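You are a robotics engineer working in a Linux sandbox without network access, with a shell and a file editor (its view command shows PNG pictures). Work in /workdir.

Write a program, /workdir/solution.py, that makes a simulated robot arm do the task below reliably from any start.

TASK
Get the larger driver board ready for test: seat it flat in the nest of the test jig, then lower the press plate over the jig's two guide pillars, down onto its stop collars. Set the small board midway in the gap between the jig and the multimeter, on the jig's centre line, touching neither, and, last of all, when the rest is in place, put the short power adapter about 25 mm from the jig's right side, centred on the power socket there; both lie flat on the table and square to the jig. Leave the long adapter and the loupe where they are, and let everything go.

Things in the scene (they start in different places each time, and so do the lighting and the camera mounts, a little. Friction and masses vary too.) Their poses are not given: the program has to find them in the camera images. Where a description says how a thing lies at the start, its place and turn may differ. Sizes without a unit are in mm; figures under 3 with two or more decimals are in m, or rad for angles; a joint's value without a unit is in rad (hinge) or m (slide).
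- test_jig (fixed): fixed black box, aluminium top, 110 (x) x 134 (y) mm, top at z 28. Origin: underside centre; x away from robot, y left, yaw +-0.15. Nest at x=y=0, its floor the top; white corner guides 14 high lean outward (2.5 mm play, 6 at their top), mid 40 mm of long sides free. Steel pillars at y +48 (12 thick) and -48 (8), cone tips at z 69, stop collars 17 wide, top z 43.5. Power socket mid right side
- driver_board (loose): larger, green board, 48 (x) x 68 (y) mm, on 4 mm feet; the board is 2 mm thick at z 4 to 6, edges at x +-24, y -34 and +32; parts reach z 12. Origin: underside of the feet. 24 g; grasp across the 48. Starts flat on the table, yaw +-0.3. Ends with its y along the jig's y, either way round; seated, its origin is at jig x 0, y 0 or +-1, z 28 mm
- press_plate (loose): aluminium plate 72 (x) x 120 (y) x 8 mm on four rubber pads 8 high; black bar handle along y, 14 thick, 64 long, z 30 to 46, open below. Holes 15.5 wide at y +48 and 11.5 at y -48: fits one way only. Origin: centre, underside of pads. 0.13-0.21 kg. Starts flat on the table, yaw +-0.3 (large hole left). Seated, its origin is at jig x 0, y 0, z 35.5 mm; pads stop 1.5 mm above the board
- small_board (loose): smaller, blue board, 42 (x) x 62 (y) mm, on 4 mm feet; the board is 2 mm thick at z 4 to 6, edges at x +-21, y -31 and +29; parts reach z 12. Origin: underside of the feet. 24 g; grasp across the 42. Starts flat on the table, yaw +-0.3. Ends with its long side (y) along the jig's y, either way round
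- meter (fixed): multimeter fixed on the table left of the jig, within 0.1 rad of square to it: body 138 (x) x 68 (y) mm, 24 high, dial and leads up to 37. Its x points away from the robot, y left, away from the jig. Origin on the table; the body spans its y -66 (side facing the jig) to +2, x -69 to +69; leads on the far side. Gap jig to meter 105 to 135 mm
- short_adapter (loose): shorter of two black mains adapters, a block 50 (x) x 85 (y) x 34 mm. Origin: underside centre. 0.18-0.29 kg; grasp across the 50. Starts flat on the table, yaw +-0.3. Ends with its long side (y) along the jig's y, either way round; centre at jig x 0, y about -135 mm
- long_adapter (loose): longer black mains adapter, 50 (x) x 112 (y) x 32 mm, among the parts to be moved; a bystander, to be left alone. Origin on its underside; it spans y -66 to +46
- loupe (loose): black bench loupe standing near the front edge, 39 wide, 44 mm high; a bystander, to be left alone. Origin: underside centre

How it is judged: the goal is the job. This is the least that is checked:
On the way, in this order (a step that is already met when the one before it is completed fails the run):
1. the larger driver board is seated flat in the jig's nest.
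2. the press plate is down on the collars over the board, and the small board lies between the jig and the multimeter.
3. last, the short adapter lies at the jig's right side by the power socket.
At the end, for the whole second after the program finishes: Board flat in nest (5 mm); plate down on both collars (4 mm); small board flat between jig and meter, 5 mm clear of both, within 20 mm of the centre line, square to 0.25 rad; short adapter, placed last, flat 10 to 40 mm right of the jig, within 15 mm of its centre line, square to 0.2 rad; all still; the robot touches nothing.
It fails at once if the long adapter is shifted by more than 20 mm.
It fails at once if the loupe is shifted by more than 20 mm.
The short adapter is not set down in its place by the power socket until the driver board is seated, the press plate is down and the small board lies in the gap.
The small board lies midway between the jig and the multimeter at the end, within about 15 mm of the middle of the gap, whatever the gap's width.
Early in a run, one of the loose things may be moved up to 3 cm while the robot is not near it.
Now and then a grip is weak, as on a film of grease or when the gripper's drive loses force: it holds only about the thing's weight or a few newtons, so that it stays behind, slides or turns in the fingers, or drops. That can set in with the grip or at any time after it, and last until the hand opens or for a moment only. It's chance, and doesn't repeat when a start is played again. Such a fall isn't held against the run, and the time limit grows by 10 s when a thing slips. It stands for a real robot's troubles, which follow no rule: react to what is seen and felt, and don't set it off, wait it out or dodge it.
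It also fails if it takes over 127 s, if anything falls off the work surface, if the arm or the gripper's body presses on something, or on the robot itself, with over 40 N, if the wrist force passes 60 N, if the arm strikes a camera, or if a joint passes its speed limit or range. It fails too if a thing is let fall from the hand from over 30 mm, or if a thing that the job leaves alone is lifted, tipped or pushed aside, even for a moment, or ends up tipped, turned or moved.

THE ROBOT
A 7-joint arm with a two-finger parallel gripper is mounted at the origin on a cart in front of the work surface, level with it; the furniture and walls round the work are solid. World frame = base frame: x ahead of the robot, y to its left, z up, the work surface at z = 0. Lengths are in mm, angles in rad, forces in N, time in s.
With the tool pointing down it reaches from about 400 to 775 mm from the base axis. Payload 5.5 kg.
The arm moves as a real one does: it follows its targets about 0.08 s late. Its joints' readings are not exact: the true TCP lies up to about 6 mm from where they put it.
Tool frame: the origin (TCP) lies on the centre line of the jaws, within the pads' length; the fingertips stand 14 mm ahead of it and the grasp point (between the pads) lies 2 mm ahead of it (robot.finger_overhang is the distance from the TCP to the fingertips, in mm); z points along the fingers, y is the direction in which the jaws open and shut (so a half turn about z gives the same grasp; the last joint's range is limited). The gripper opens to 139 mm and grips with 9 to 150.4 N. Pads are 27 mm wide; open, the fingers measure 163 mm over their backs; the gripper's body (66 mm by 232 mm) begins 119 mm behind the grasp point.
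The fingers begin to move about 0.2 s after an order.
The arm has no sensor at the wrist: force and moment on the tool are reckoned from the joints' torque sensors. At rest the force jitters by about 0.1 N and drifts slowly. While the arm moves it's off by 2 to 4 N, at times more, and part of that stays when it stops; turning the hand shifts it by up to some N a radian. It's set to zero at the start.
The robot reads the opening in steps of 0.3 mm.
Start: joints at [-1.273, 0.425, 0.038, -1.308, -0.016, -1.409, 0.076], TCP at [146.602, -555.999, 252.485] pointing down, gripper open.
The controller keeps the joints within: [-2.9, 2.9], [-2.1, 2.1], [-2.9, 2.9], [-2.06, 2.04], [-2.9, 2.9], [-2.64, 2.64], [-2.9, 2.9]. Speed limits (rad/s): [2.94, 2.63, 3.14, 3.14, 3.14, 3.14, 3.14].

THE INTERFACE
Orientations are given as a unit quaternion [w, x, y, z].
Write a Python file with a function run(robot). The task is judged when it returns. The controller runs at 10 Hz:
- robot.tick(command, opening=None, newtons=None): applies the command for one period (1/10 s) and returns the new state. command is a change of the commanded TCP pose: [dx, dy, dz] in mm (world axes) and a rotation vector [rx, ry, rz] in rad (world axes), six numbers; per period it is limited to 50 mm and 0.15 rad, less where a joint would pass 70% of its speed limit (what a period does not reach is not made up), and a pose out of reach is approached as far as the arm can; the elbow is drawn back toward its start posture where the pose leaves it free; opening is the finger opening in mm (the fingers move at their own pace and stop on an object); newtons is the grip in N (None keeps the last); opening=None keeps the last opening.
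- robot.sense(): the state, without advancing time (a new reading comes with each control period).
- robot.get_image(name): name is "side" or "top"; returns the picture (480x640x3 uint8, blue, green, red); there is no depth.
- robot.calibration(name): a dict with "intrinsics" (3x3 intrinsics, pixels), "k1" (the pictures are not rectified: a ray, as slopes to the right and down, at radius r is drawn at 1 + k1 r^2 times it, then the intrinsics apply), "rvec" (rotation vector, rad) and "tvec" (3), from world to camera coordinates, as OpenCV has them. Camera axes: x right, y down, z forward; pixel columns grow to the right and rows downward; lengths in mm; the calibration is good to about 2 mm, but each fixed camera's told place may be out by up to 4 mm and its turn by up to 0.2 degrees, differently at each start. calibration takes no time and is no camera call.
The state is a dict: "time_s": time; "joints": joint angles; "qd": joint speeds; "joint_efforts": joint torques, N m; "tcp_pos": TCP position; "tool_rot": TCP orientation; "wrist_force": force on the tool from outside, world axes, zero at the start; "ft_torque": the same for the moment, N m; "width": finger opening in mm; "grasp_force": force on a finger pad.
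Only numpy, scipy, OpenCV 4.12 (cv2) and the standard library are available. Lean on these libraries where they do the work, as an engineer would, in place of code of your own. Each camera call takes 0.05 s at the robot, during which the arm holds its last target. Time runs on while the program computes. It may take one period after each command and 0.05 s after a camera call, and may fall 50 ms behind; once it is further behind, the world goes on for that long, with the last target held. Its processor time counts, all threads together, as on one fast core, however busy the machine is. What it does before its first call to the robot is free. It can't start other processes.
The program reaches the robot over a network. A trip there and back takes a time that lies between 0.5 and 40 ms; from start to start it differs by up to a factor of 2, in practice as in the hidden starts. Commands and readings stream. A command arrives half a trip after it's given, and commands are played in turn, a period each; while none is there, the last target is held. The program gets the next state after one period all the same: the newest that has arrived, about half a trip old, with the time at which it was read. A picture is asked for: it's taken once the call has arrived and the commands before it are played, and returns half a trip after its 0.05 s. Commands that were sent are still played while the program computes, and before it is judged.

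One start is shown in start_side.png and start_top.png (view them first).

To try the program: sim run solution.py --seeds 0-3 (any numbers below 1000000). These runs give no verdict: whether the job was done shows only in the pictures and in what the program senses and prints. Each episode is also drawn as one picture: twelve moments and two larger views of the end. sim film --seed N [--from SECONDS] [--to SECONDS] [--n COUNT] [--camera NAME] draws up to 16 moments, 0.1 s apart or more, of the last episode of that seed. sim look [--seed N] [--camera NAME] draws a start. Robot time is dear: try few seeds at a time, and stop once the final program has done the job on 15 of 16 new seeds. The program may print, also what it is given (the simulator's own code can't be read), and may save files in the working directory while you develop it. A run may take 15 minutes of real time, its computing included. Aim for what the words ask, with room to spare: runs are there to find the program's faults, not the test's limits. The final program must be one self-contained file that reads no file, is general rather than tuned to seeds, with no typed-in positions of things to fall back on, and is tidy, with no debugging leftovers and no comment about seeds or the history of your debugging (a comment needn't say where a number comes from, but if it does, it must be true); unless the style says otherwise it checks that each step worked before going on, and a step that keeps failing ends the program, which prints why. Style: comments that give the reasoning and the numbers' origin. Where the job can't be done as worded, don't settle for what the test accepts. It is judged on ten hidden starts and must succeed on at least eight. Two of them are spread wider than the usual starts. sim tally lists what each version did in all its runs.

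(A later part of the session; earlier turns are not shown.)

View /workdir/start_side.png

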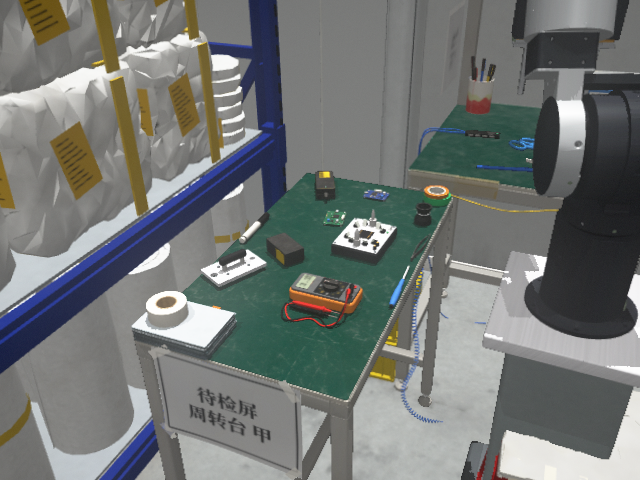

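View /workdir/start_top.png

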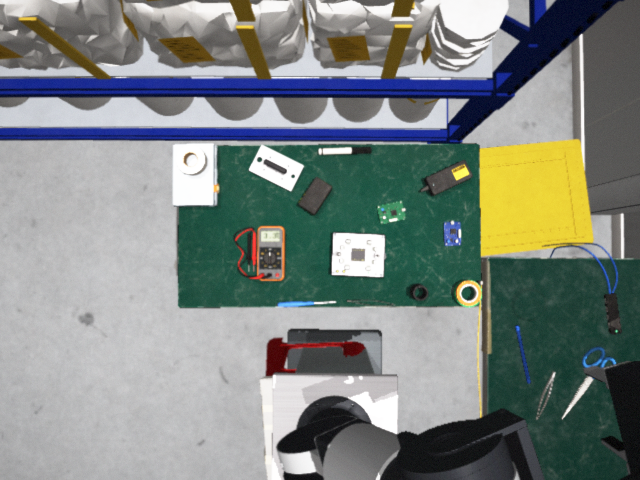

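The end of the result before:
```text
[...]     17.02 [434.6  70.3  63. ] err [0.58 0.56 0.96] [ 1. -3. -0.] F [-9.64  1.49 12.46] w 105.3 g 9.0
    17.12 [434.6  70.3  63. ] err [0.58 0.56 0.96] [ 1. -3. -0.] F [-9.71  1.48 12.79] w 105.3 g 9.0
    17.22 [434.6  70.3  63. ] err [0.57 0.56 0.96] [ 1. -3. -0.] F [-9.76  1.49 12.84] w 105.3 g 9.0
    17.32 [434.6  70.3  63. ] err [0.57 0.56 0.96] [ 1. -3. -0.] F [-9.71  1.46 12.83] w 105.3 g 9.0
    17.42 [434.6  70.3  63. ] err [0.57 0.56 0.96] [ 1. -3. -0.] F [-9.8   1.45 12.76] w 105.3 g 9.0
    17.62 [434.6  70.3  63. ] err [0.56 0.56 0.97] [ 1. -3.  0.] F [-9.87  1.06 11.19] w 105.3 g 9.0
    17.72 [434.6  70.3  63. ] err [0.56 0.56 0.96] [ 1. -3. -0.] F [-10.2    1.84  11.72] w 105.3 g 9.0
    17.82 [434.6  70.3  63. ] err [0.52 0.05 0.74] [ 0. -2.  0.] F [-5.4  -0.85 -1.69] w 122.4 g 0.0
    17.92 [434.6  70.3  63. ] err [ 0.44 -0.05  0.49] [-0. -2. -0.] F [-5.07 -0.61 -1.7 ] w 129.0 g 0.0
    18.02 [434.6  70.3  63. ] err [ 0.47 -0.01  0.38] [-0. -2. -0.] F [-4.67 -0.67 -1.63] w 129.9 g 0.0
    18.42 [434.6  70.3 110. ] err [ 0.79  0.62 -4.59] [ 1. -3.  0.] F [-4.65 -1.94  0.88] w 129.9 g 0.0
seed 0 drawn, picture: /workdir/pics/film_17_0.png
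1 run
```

```bash
cd /workdir; python3 -c "
import cv2,pickle,numpy as np
d=pickle.load(open('data/exp1.pkl','rb'))
r=lambda x,f:cv2.resize(x,None,fx=f,fy=f,interpolation=cv2.INTER_CUBIC)
a=np.hstack([d[0][0],d[1][0],d[2][0]])
b=np.hstack([r(d[i][1][130:330,280:440],4) for i in(1,2,3)])
cv2.imwrite('/tmp/a.png',np.vstack([a,b]))
"
```

View /tmp/a.png

View /workdir/pics/film_17_0.png

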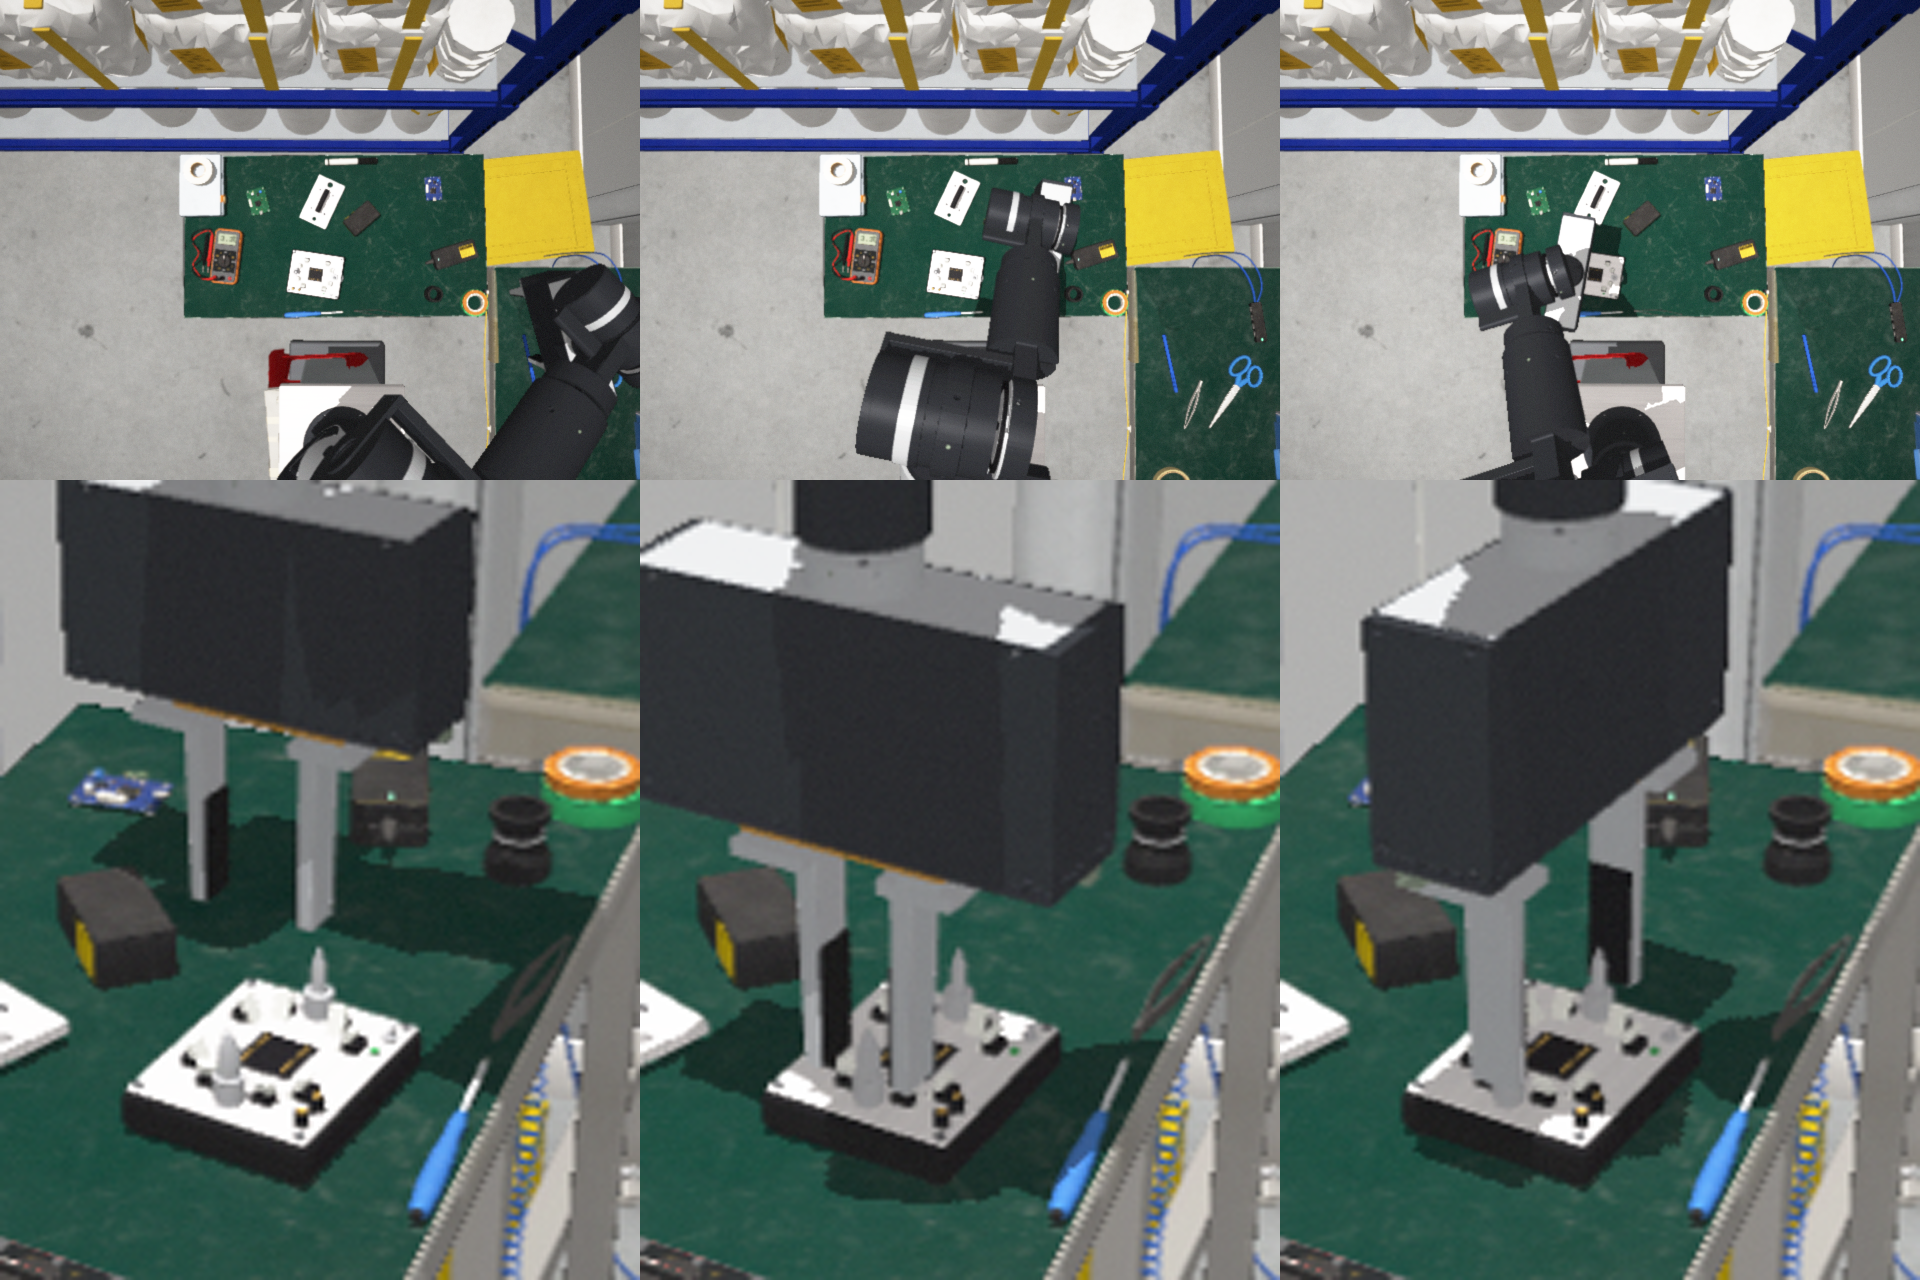

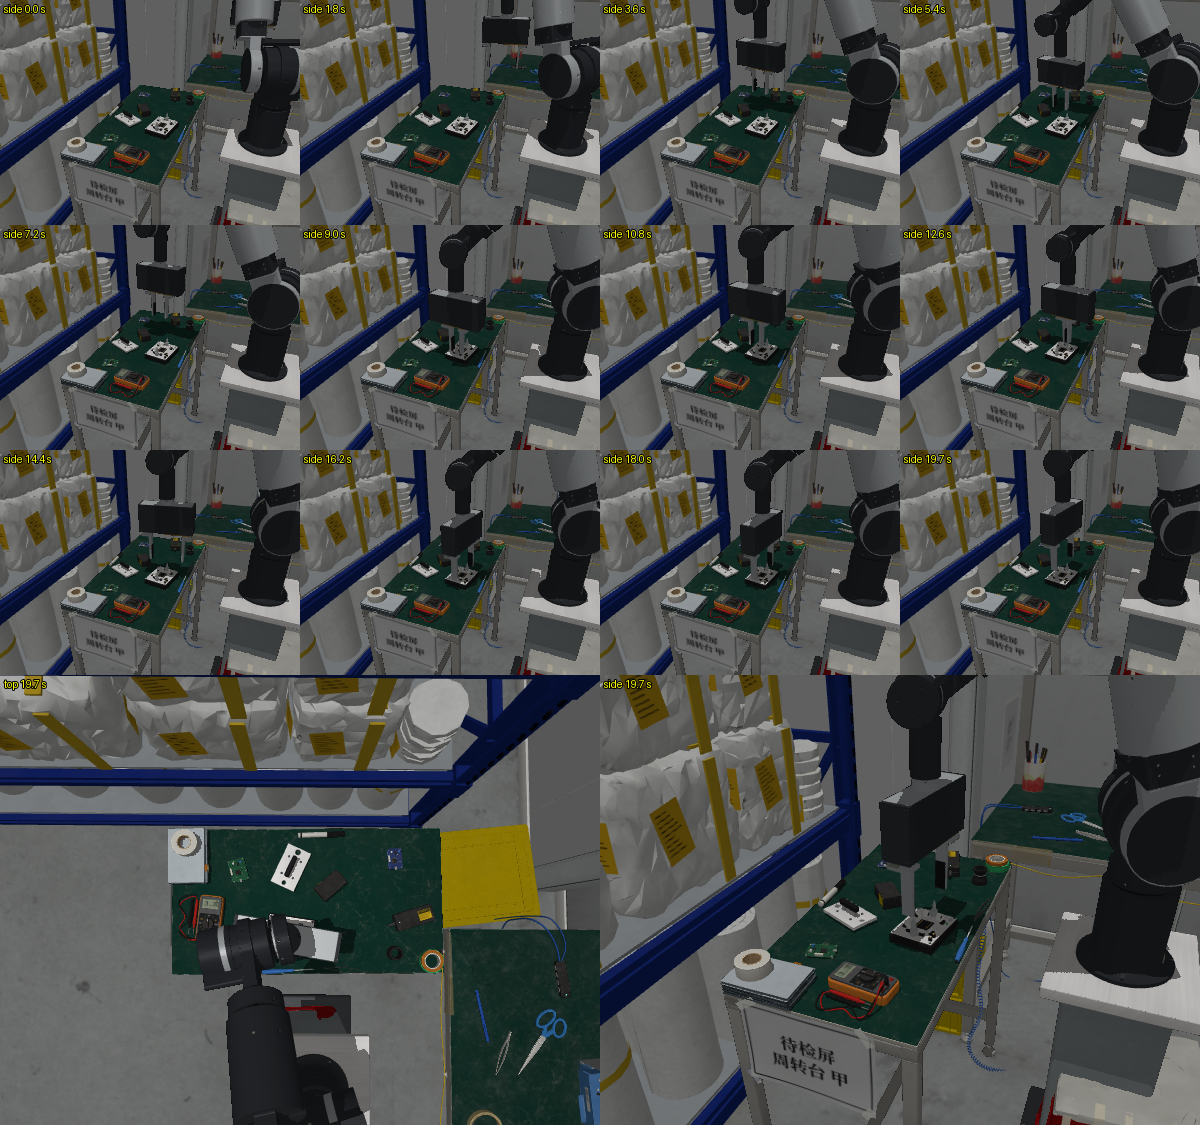

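```bash
cd /workdir; cat > dev/part1.py <<'E'
"""Load the test jig: driver board, press plate, small board, short adapter.

The fixed cameras find each thing by matching a small solid model of it. Cameras and arm
disagree by some millimetres, more than the plate's 1.75 mm of play, so the hand first
feels for the jig's pillars to tie the two together. Things are then lowered under force
control, and every step is checked in fresh pictures and repeated if it did not work.

Lengths are in mm, angles in rad, forces in N. A pose is (x, y, z, yaw, tilt x, tilt y).
"""
import itertools
import math

import cv2
import numpy as np
from scipy.spatial.transform import Rotation

cv2.setNumThreads(1)    # processor time counts for all threads together


class Failure(Exception):
    """The job can't go on; the message says why."""


class Retry(Exception):
    """This attempt at a step failed, and the hand is empty."""


# ---------------------------------------------------------------- models of the things
# Outlines and heights come from the task's description; colours (BGR) and the places of
# small parts were measured in the camera pictures.

MAT, WHITE, STEEL = (58, 74, 32), (250, 250, 250), (160, 160, 160)
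DARK, BLACK = (60, 62, 66), (34, 34, 36)


def prism(outline, z0, z1, top, side):
    corners = np.array([(x, y, z) for z in (z1, z0) for x, y in outline], float)
    return corners, top, side or tuple(0.65 * c for c in top)


def box(x0, x1, y0, y1, z0, z1, top, side=None):
    return prism([(x0, y0), (x1, y0), (x1, y1), (x0, y1)], z0, z1, top, side)


def disc(x, y, r, z0, z1, top, side=None):
    a = np.arange(12) * math.pi / 6
    return prism(np.c_[x + r * np.cos(a), y + r * np.sin(a)], z0, z1, top, side)


def board(w, l, colour):
    """Both boards carry the same parts; w and l are half the width and the length."""
    screws = [disc(x, y, 2, 6, 7, STEEL) for x in (4 - w, w - 4) for y in (4 - l, l - 6)]
    return [box(-w, w, -l, l - 2, 4, 6, colour), *screws,
            box(-5, 9, -2.3, 11.7, 6, 7.5, DARK), box(-7, -1, -21.5, -14, 6, 8, DARK),
            box(w - 7.5, w - 1.5, -11.5, 10, 6, 11, WHITE),
            box(-3.7, 3.7, l - 8.5, l + 0.5, 6, 9, (215, 220, 220)),
            disc(-12.5, -21.4, 3.2, 6, 11, (245, 160, 80)),
            disc(8.6, -21.4, 3.7, 6, 12, WHITE)]


def jig():
    signs = list(itertools.product((-1, 1), repeat=2))
    guides = [box(sx * x0, sx * x1, sy * y0, sy * y1, 28, 42, (235, 240, 240), (190, 190, 190))
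              for sx, sy in signs for x0, x1, y0, y1 in ((28, 35, 21, 31), (11, 21, 37, 44))]
    pillars = [part for y, r in ((-48, 4), (48, 6)) for part in
               (disc(0, y, 8.5, 28, 43.5, WHITE, STEEL),
                disc(0, y, 0.8 * r, 43.5, 66, STEEL, STEEL))]
    return [box(-55, 55, -67, 67, 0, 28, WHITE, BLACK), box(-16, 16, -17, 17, 28, 28, DARK),
            *guides, *pillars]


JIG, METER, LONG, LOUPE = 'test jig', 'multimeter', 'long adapter', 'loupe'
DRIVER, PLATE, SMALL, SHORT = 'driver board', 'press plate', 'small board', 'short adapter'

# Each model lists its main body first, then its parts in painting order.
MODELS = {
    JIG: jig(),
    METER: [box(-68, 68, -65, 1, 0, 24, (65, 135, 235)),
            box(-63, 63, -61, -3, 24, 24, (130, 130, 135)),
            box(30, 56, -54, -8, 24, 24, (190, 220, 215)),
            box(-39, 15, -58, -5, 24, 24, BLACK), disc(-12, -31, 15, 24, 33, DARK),
            box(-30, 51, 16, 24, 0, 8, BLACK), box(-30, 51, 4, 12, 0, 10, (50, 50, 240))],
    LONG: [box(-25, 25, -66, 46, 0, 32, DARK, BLACK), box(-3, 3, 46, 66, 12, 20, DARK),
           box(-14, 15, -60, -22, 32, 32, (70, 225, 250))],
    LOUPE: [disc(0, 0, 19.5, 0, 44, BLACK, BLACK), disc(0, 0, 11, 30, 30, MAT, MAT)],
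    DRIVER: board(24, 34, (82, 125, 55)),
    PLATE: [box(-36, 36, -60, 60, 8, 16, WHITE), disc(0, 48, 7.75, 16, 16, MAT),
            disc(0, -48, 5.75, 16, 16, MAT), box(-6.5, 6.5, -32, 32, 34, 43, (45, 45, 48))],
    SMALL: board(21, 31, (160, 85, 65)),
    SHORT: [box(-25, 25, -42.5, 42.5, 0, 34, DARK, BLACK)],
}
CORNERS = {name: np.vstack([part[0] for part in parts]) for name, parts in MODELS.items()}


def face_height(name):
    """Height of the main body's upper face above the thing's origin."""
    return MODELS[name][0][0][0, 2]


def flat(x, y, yaw, z=0.0):
    return np.array([x, y, z, yaw, 0.0, 0.0])


def orientation(pose):
    """Rotation matrix of a pose: the yaw, then the tilt about the world's x and y."""
    tilt = cv2.Rodrigues(np.array([pose[4], pose[5], 0.0]))[0]
    return tilt @ cv2.Rodrigues(np.array([0.0, 0.0, pose[3]]))[0]


def place(points, pose):
    return np.asarray(points, float) @ orientation(pose).T + pose[:3]


def relative(point, pose):
    return (point[:3] - pose[:3]) @ orientation(pose)


def wrap(angle, period=2 * math.pi):
    return (angle + period / 2) % period - period / 2


def paint(canvas, name, pose, to_pixels):
    pixels = np.round(to_pixels(place(CORNERS[name], pose)) * 16).astype(np.int32)
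    for corners, top, side in MODELS[name]:
        own, pixels = pixels[:len(corners)], pixels[len(corners):]
        cv2.fillConvexPoly(canvas, cv2.convexHull(own), side, cv2.LINE_8, 4)
        cv2.fillConvexPoly(canvas, own[:len(own) // 2], top, cv2.LINE_8, 4)


# ---------------------------------------------------------------- vision

AREA_ORIGIN, AREA_SIZE = np.array([270.0, -450.0]), np.array([540, 960])  # bench and margin
CELL = 3.0      # grid of the coarse search, about one pixel of the top camera


class Camera:
    def __init__(self, calibration):
        self.turn = cv2.Rodrigues(np.asarray(calibration['rvec'], float))[0]
        self.centre = -self.turn.T @ np.asarray(calibration['tvec'], float).ravel()
        k = np.asarray(calibration['intrinsics'], float)
        self.focal, self.axis, self.k1 = np.diag(k)[:2], k[:2, 2], calibration['k1']
        self.picture = None

    def project(self, points):
        p = (points - self.centre) @ self.turn.T
        s = p[..., :2] / p[..., 2:]
        return s * (1 + self.k1 * (s * s).sum(-1, keepdims=True)) * self.focal + self.axis

    def along_ray(self, point, z):
        """The point at height z that this camera can't tell from the given one."""
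        ray = point - self.centre
        return self.centre + ray * (z - self.centre[2]) / ray[2]

    def plan_view(self, z):
        """The picture redrawn on the plane at height z; rows run along x, columns along y."""
        cells = np.moveaxis(np.indices((AREA_SIZE / CELL).astype(int)), 0, -1)
        points = np.dstack([AREA_ORIGIN + cells * CELL, np.full(cells.shape[:2], z)])
        return cv2.remap(self.picture, self.project(points).astype(np.float32), None,
                         cv2.INTER_LINEAR)


def features(picture):
    """Log brightness, green against red, blue against green: a shadow alters mainly the first."""
    mix = np.array([[0.2, 0.2, 0.2], [0, 1, -1], [1, -1, 0]], np.float32)
    return cv2.transform(np.log(picture.astype(np.float32) + 15), mix)


def bench_mask(plan_features):
    """Returns the cells that show bare mat, and the bench top as the hull of those."""
    green = (plan_features[..., 1] > 0.22) & (plan_features[..., 2] < 0.1)
    _, labels, stats, _ = cv2.connectedComponentsWithStats(
        cv2.morphologyEx(green.astype(np.uint8), cv2.MORPH_OPEN, np.ones((5, 5))))
    largest = labels == 1 + np.argmax(stats[1:, cv2.CC_STAT_AREA])
    bench = np.zeros(green.shape, np.uint8)
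    cv2.fillConvexPoly(bench, cv2.convexHull(cv2.findNonZero(largest.astype(np.uint8))), 1)
    return green & (bench > 0), bench > 0


def make_templates(name):
    """Plan views of a thing at every yaw it may have, each with its pixel weights."""
    if name in (JIG, METER):
        yaws = np.linspace(-0.4, 0.4, 9)
    else:
        yaws = np.radians(np.arange(0, {LOUPE: 10, SHORT: 180}.get(name, 360), 10))
    half = int(np.hypot(*CORNERS[name][:, :2].T).max() / CELL) + 3
    size = 2 * half + 1
    templates = []
    for yaw in yaws:
        canvas = np.full((3 * size, 3 * size, 3), MAT, np.uint8)
        paint(canvas, name, flat(0, 0, yaw), lambda p: p[:, 1::-1] * 3 / CELL + 3 * half + 1)
        covered = cv2.resize((canvas != MAT).any(2).astype(np.float32), (size, size),
                             interpolation=cv2.INTER_AREA) > 0.5
        rim = cv2.dilate(covered.astype(np.uint8), np.ones((3, 3)), iterations=2)
        inside = cv2.erode(rim, np.ones((3, 3)), iterations=2)
        # The rim counts for less: beside the thing may be a neighbour instead of the mat.
        weight = (0.7 * inside + 0.3 * rim).astype(np.float32)
        small = cv2.resize(canvas, (size, size), interpolation=cv2.INTER_AREA)
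        templates.append((yaw, features(cv2.GaussianBlur(small, (0, 0), 0.9)),
                          weight / weight.sum()))
    return templates


def search(camera, name, templates, allowed, count):
    """The best few distinct poses of a thing on the table, by weighted squared difference."""
    seen = features(cv2.GaussianBlur(camera.plan_view(face_height(name)), (0, 0), 0.5))
    rows, columns = seen.shape[:2]
    spectra = [cv2.dft(c) for c in (*cv2.split(seen), (seen * seen).sum(2))]

    def correlate(spectrum, kernel):
        padded = np.zeros((rows, columns), np.float32)
        padded[:len(kernel), :len(kernel)] = kernel
        return cv2.mulSpectrums(spectrum, cv2.dft(padded), 0, conjB=True)

    def invert(spectrum):
        return cv2.idft(spectrum, flags=cv2.DFT_SCALE | cv2.DFT_REAL_OUTPUT)

    costs = []
    for _, template, weight in templates:
        weighted = template * weight[..., None]
        cross = sum(correlate(spectra[c], weighted[..., c]) for c in range(3))
        cost = invert(correlate(spectra[3], weight) - 2 * cross) + (weighted * template).sum()
        # Most of an even change of brightness is forgiven, for things that lie in shadow.
        costs.append(cost - 0.85 * (invert(correlate(spectra[0], weight))
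                                    - weighted[..., 0].sum()) ** 2)
    costs = np.roll(costs, len(weight) // 2, (1, 2))
    best, poses = np.where(allowed, costs.min(0), np.inf), []
    for _ in range(count):
        i, j = np.unravel_index(np.argmin(best), best.shape)
        yaw = templates[np.argmin(costs[:, i, j])][0]
        poses.append(flat(*(AREA_ORIGIN + CELL * np.array([i, j])), yaw))
        best[max(i - 8, 0):i + 9, max(j - 8, 0):j + 9] = np.inf
    return poses


class Patch:
    """The part of a picture round one thing, to be compared with drawings of its model."""
    FINE = 4    # drawn four times finer than the picture, for edges within a pixel

    def __init__(self, camera, name, pose, others):
        self.camera, self.name = camera, name
        pixels = camera.project(place(CORNERS[name], pose))
        limit = np.array(camera.picture.shape[1::-1])
        self.low = np.clip(pixels.min(0) - 6, 0, limit - 8).astype(int)
        high = np.clip(pixels.max(0) + 7, self.low + 8, limit).astype(int)
        self.size = tuple(high - self.low)
        self.seen = cv2.GaussianBlur(
            camera.picture[self.low[1]:high[1], self.low[0]:high[0]], (0, 0), 0.7)
        self.backdrop = np.full((*(self.FINE * np.array(self.size[::-1])), 3), MAT, np.uint8)
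        for other in sorted(others, key=lambda n: others[n][2]):
            paint(self.backdrop, other, others[other], self.to_pixels)

    def to_pixels(self, points):
        return (self.camera.project(points) - self.low + 0.5) * self.FINE - 0.5

    def shrink(self, canvas):
        small = cv2.resize(canvas, self.size, interpolation=cv2.INTER_AREA)
        return cv2.GaussianBlur(small.astype(np.float32), (0, 0), 1.0)

    def draw(self, pose):
        canvas = self.backdrop.copy()
        paint(canvas, self.name, pose, self.to_pixels)
        return self.shrink(canvas)

    def compare(self, drawn):
        """Relative difference from the picture after allowing for light and shadow, and
        the factor by which that difference follows the drawing."""
        def smooth(a):
            return cv2.GaussianBlur(a.sum(2), (0, 0), 4)[..., None]
        gain = np.clip(smooth(self.seen * drawn) / smooth(drawn * drawn), 0.45, 1.35)
        scale = gain * drawn.mean(2, keepdims=True) * 0.3 + 40
        return (self.seen - gain * drawn) / scale, gain / scale

    def misfit(self, pose):
        """How well the thing explains the picture where it would show: near 0 if it is
        there, over 1 if the picture is better explained without it."""
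        drawn, without = self.draw(pose), self.shrink(self.backdrop)
        shows = np.abs(drawn - without).max(2) > 12
        errors = [np.log1p((self.compare(d)[0][shows] ** 2).sum(1) / 0.1).sum()
                  for d in (drawn, without)]
        return (errors[0] + 1) / (errors[1] + 1)


def fit(cameras, name, pose, others, free=(0, 1, 3), rounds=6):
    """Gauss-Newton fit of the chosen pose entries to the pictures; returns (misfit, pose)."""
    patches = [Patch(camera, name, pose, others) for camera in cameras]
    steps = np.diag([1, 1, 1, 0.025, 0.04, 0.04])[list(free)]   # each about half a pixel
    for _ in range(rounds):
        slopes, errors = [], []
        for patch in patches:
            error, factor = patch.compare(patch.draw(pose))
            # Cauchy weights keep what isn't modelled from pulling on the fit.
            weight = 1 / np.sqrt(1 + (error * error).sum(2, keepdims=True) / 0.3)
            errors.append((weight * error).ravel())
            slopes.append([(weight * factor * (patch.draw(pose + s) - patch.draw(pose - s))
                            ).ravel() / 2 for s in steps])
        change = np.linalg.lstsq(np.hstack(slopes).T, np.hstack(errors), rcond=1e-3)[0]
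        pose = pose + np.clip(1.3 * change, -3, 3) @ steps
        if np.abs(change).max() < 0.1:
            break
    return np.mean([patch.misfit(pose) for patch in patches]), pose
E
cat > dev/t1.py <<'E'
import sys; sys.path.insert(0,'dev')
from part1 import *
import pickle,time
np.set_printoptions(precision=3,suppress=True,linewidth=200)
T={n:make_templates(n) for n in MODELS}
old=pickle.load(open('data/poses.pkl','rb'))
for s in range(16):
    d=pickle.load(open(f'data/s{s}.pkl','rb')); cam=Camera(d['cal']['top']); cam.picture=np.mean(d['top'][:2],0).astype(np.float32)
    side=Camera(d['cal']['side']); side.picture=np.mean(d['side'][:2],0).astype(np.float32)
    mat,bench=bench_mask(features(cam.plan_view(0)))
    line='';ts=tf=0;P={}
    for n in MODELS:
        t=time.process_time();c=search(cam,n,T[n],bench,2);t1=time.process_time()
        r=[fit([cam],n,p,{}) for p in c];ts+=t1-t;tf+=time.process_time()-t1
        line+=' %s %.2f/%.2f'%(n[:7],r[0][0],r[1][0]);P[n]=r[0][1]
        if n==PLATE: line+='/%.2f'%fit([cam],n,r[0][1]+[0,0,0,math.pi,0,0],{})[0]
    print(s,line,'t %.2f %.2f'%(ts,tf))
    m,q=fit([side],JIG,P[JIG],{},rounds=12); print('   side jig %.2f'%m,(q-P[JIG])[[0,1,3]],end='')
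    side.centre[:2]+=(P[JIG]-q)[:2]
    for n in (DRIVER,PLATE,SMALL,SHORT):
        m,q=fit([cam,side],n,P[n],{k:v for k,v in P.items() if k!=n},range(6),8); print(' %.2f'%m,(q-P[n])[2:].round(2),end='')
    print()
E
python3 dev/t1.py
```

```bash
cd /workdir; mkdir -p data/look; time (for s in $(seq 100 219); do f=$(sim look --seed $s --camera top | sed 's/picture: //'); mv $f data/look/$s.png; done); ls data/look | wc -l
```

```text
0  test ji 0.13/0.23 multime 0.33/0.66 long ad 0.18/0.48 loupe 0.28/2.77 driver  0.20/1.36 press p 0.11/0.28/0.12 small b 0.17/0.60 short a 0.09/0.45 t 0.23 0.14
   side jig 0.27 [-6.015 10.005 -0.019] 0.35 [-0.68 -0.   -0.01  0.01] 0.14 [-1.7  0.   0.   0. ] 0.22 [-3.74 -0.01 -0.    0.02] 0.16 [-2.65  0.   -0.05  0.1 ]
1  test ji 0.17/0.26 multime 0.35/0.66 long ad 0.18/0.65 loupe 0.37/3.25 driver  0.24/5.34 press p 0.12/0.28/0.13 small b 0.16/0.60 short a 0.11/0.46 t 0.27 0.16
   side jig 0.29 [ 0.011 12.322 -0.02 ] 0.31 [-0.72 -0.    0.01  0.02] 0.14 [ 0.29  0.    0.   -0.  ] 0.29 [ 1.18  0.   -0.   -0.  ] 0.33 [-0.4  -0.04 -0.1   0.04]
2  test ji 0.15/0.24 multime 0.31/0.66 long ad 0.20/0.48 loupe 0.48/3.00 driver  0.15/4.71 press p 0.09/0.29/0.11 small b 0.14/0.62 short a 0.16/0.40 t 0.26 0.17
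   side jig 0.26 [ 2.431 -6.63   0.027] 0.20 [ 0.83 -0.   -0.03 -0.  ] 0.12 [ 0.22  0.    0.   -0.01] 0.20 [ 0.2   0.    0.   -0.02] 0.19 [ 0.3  -0.02  0.07 -0.02]
3  test ji 0.14/0.23 multime 0.32/0.65 long ad 0.19/0.61 loupe 0.44/3.05 driver  0.18/5.10 press p 0.13/0.31/0.13 small b 0.12/0.63 short a 0.06/0.47 t 0.25 0.18
   side jig 0.25 [ 1.474 -1.167  0.016] 0.25 [2.76 0.   0.01 0.  ] 0.14 [ 1.42  0.    0.02 -0.03] 0.18 [ 1.02 -0.01  0.    0.01] 0.24 [ 1.04  0.03  0.02 -0.  ]
4  test ji 0.13/0.23 multime 0.30/0.65 long ad 0.20/0.70 loupe 0.48/3.83 driver  0.12/1.30 press p 0.08/0.28/0.09 small b 0.10/0.63 short a 0.14/0.45 t 0.27 0.17
   side jig 0.29 [ 3.638  4.176 -0.018] 0.21 [-1.04  0.    0.01  0.  ] 0.15 [-0.43 -0.   -0.02  0.  ] 0.20 [ 0.26  0.    0.03 -0.  ] 0.14 [-1.67  0.01  0.01  0.03]
5  test ji 0.15/0.23 multime 0.30/0.66 long ad 0.20/0.72 loupe 0.61/3.43 driver  0.13/5.64 press p 0.09/0.31/0.10 small b 0.12/0.63 short a 0.16/0.49 t 0.26 0.18
   side jig 0.32 [ 0.646 -1.5    0.021] 0.20 [-0.27  0.    0.01 -0.  ] 0.14 [ 0.14 -0.    0.    0.01] 0.20 [ 0.15  0.01  0.01 -0.01] 0.23 [-2.55 -0.01  0.08 -0.01]
6  test ji 0.13/0.25 multime 0.32/0.64 long ad 0.17/0.68 loupe 0.30/2.24 driver  0.17/4.90 press p 0.12/0.28/0.13 small b 0.11/0.56 short a 0.09/0.29 t 0.26 0.19
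   side jig 0.27 [-0.103  2.023 -0.028] 0.26 [ 0.28 -0.   -0.    0.01] 0.12 [ 1.22  0.    0.01 -0.02] 0.19 [-0.59 -0.    0.02 -0.01] 0.23 [-1.42 -0.04  0.05  0.01]
7  test ji 0.14/0.24 multime 0.33/0.69 long ad 0.17/0.57 loupe 0.54/3.93 driver  0.17/6.19 press p 0.10/0.29/0.12 small b 0.13/0.63 short a 0.12/0.46 t 0.26 0.20
   side jig 0.29 [-0.216  0.906  0.012] 0.23 [ 0.66 -0.   -0.   -0.01] 0.17 [ 1.61 -0.   -0.03 -0.01] 0.20 [ 0.34 -0.01  0.02  0.03] 0.18 [-1.51  0.02  0.01  0.06]
8  test ji 0.12/0.24 multime 0.34/0.61 long ad 0.17/0.46 loupe 1.56/1.80 driver  0.20/1.16 press p 0.13/0.29/0.13 small b 0.18/0.88 short a 0.12/0.38 t 0.25 0.17
   side jig 0.32 [-1.546  8.603 -0.003] 0.28 [-1.02 -0.    0.02  0.02] 0.16 [ 0.68  0.   -0.01 -0.02] 0.30 [ 0.82  0.   -0.01 -0.01] 0.32 [-0.23 -0.   -0.1   0.03]
9  test ji 0.19/0.26 multime 0.32/0.62 long ad 0.20/0.62 loupe 0.48/3.04 driver  0.27/5.62 press p 0.09/0.28/0.11 small b 0.15/0.59 short a 0.10/0.45 t 0.26 0.19
   side jig 0.36 [11.293  1.087 -0.024] 0.38 [ 2.17 -0.01  0.02  0.03] 0.16 [ 1.99 -0.   -0.03 -0.02] 0.27 [ 0.61 -0.    0.01  0.02] 0.30 [ 0.28 -0.01  0.    0.03]
10  test ji 0.14/0.23 multime 0.32/0.68 long ad 0.18/0.53 loupe 0.49/2.95 driver  0.12/4.17 press p 0.09/0.31/0.10 small b 0.12/0.63 short a 0.17/0.46 t 0.25 0.18
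   side jig 0.28 [ 0.856 -9.035 -0.008] 0.24 [ 0.38  0.    0.01 -0.01] 0.14 [ 2.13  0.   -0.03 -0.01] 0.25 [1.63 0.   0.   0.01] 0.23 [ 3.26 -0.01 -0.02 -0.06]
11  test ji 0.16/0.25 multime 0.30/0.70 long ad 0.22/0.64 loupe 0.48/4.03 driver  0.15/6.67 press p 0.12/0.28/0.13 small b 0.11/0.61 short a 0.15/0.47 t 0.25 0.19
   side jig 0.31 [-5.996 12.551 -0.016] 0.34 [0.67 0.01 0.02 0.01] 0.16 [-0.02  0.01  0.03 -0.04] 0.20 [-1.88 -0.01  0.01  0.02] 0.11 [-3.61 -0.   -0.03  0.09]
12  test ji 0.13/0.24 multime 0.29/0.60 long ad 0.17/0.47 loupe 0.52/3.93 driver  0.14/3.77 press p 0.10/0.28/0.11 small b 0.10/0.60 short a 0.14/0.44 t 0.25 0.17
   side jig 0.30 [3.182 0.367 0.002] 0.23 [-0.25 -0.   -0.   -0.02] 0.13 [ 1.63 -0.   -0.02  0.01] 0.21 [-0.24 -0.    0.02  0.  ] 0.21 [-0.18  0.02  0.05 -0.03]
13  test ji 0.19/0.23 multime 0.31/0.68 long ad 0.18/0.65 loupe 1.14/2.81 driver  0.18/4.95 press p 0.08/0.30/0.09 small b 0.13/0.62 short a 0.16/0.48 t 0.24 0.20
   side jig 0.29 [ 3.987 -0.998  0.007] 0.27 [-0.18  0.    0.01 -0.01] 0.13 [0.34 0.01 0.01 0.01] 0.19 [0.16 0.   0.03 0.01] 0.36 [-0.31  0.01  0.03 -0.04]
14  test ji 0.11/0.24 multime 0.32/0.64 long ad 0.17/0.55 loupe 0.34/2.34 driver  0.19/4.39 press p 0.15/0.31/0.16 small b 0.19/1.00 short a 0.12/0.42 t 0.25 0.17
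   side jig 0.24 [-3.17  -0.51   0.015] 0.24 [-0.08 -0.    0.01  0.01] 0.16 [ 0.46  0.   -0.   -0.01] 0.23 [-0.38 -0.    0.01  0.01] 0.27 [-0.94  0.03  0.03  0.02]
15  test ji 0.12/0.24 multime 0.33/0.65 long ad 0.20/0.63 loupe 0.34/3.04 driver  0.13/2.53 press p 0.16/0.31/0.17 small b 0.14/0.63 short a 0.12/0.38 t 0.25 0.18
   side jig 0.29 [-2.32   1.648 -0.024] 0.23 [-1.19  0.    0.01 -0.03] 0.14 [ 1.03 -0.    0.01  0.  ] 0.19 [-0.13 -0.    0.   -0.  ] 0.16 [-2.67  0.01  0.07  0.02]
```

```text
120

real	4m12.955s
user	0m3.421s
sys	0m0.898s
```

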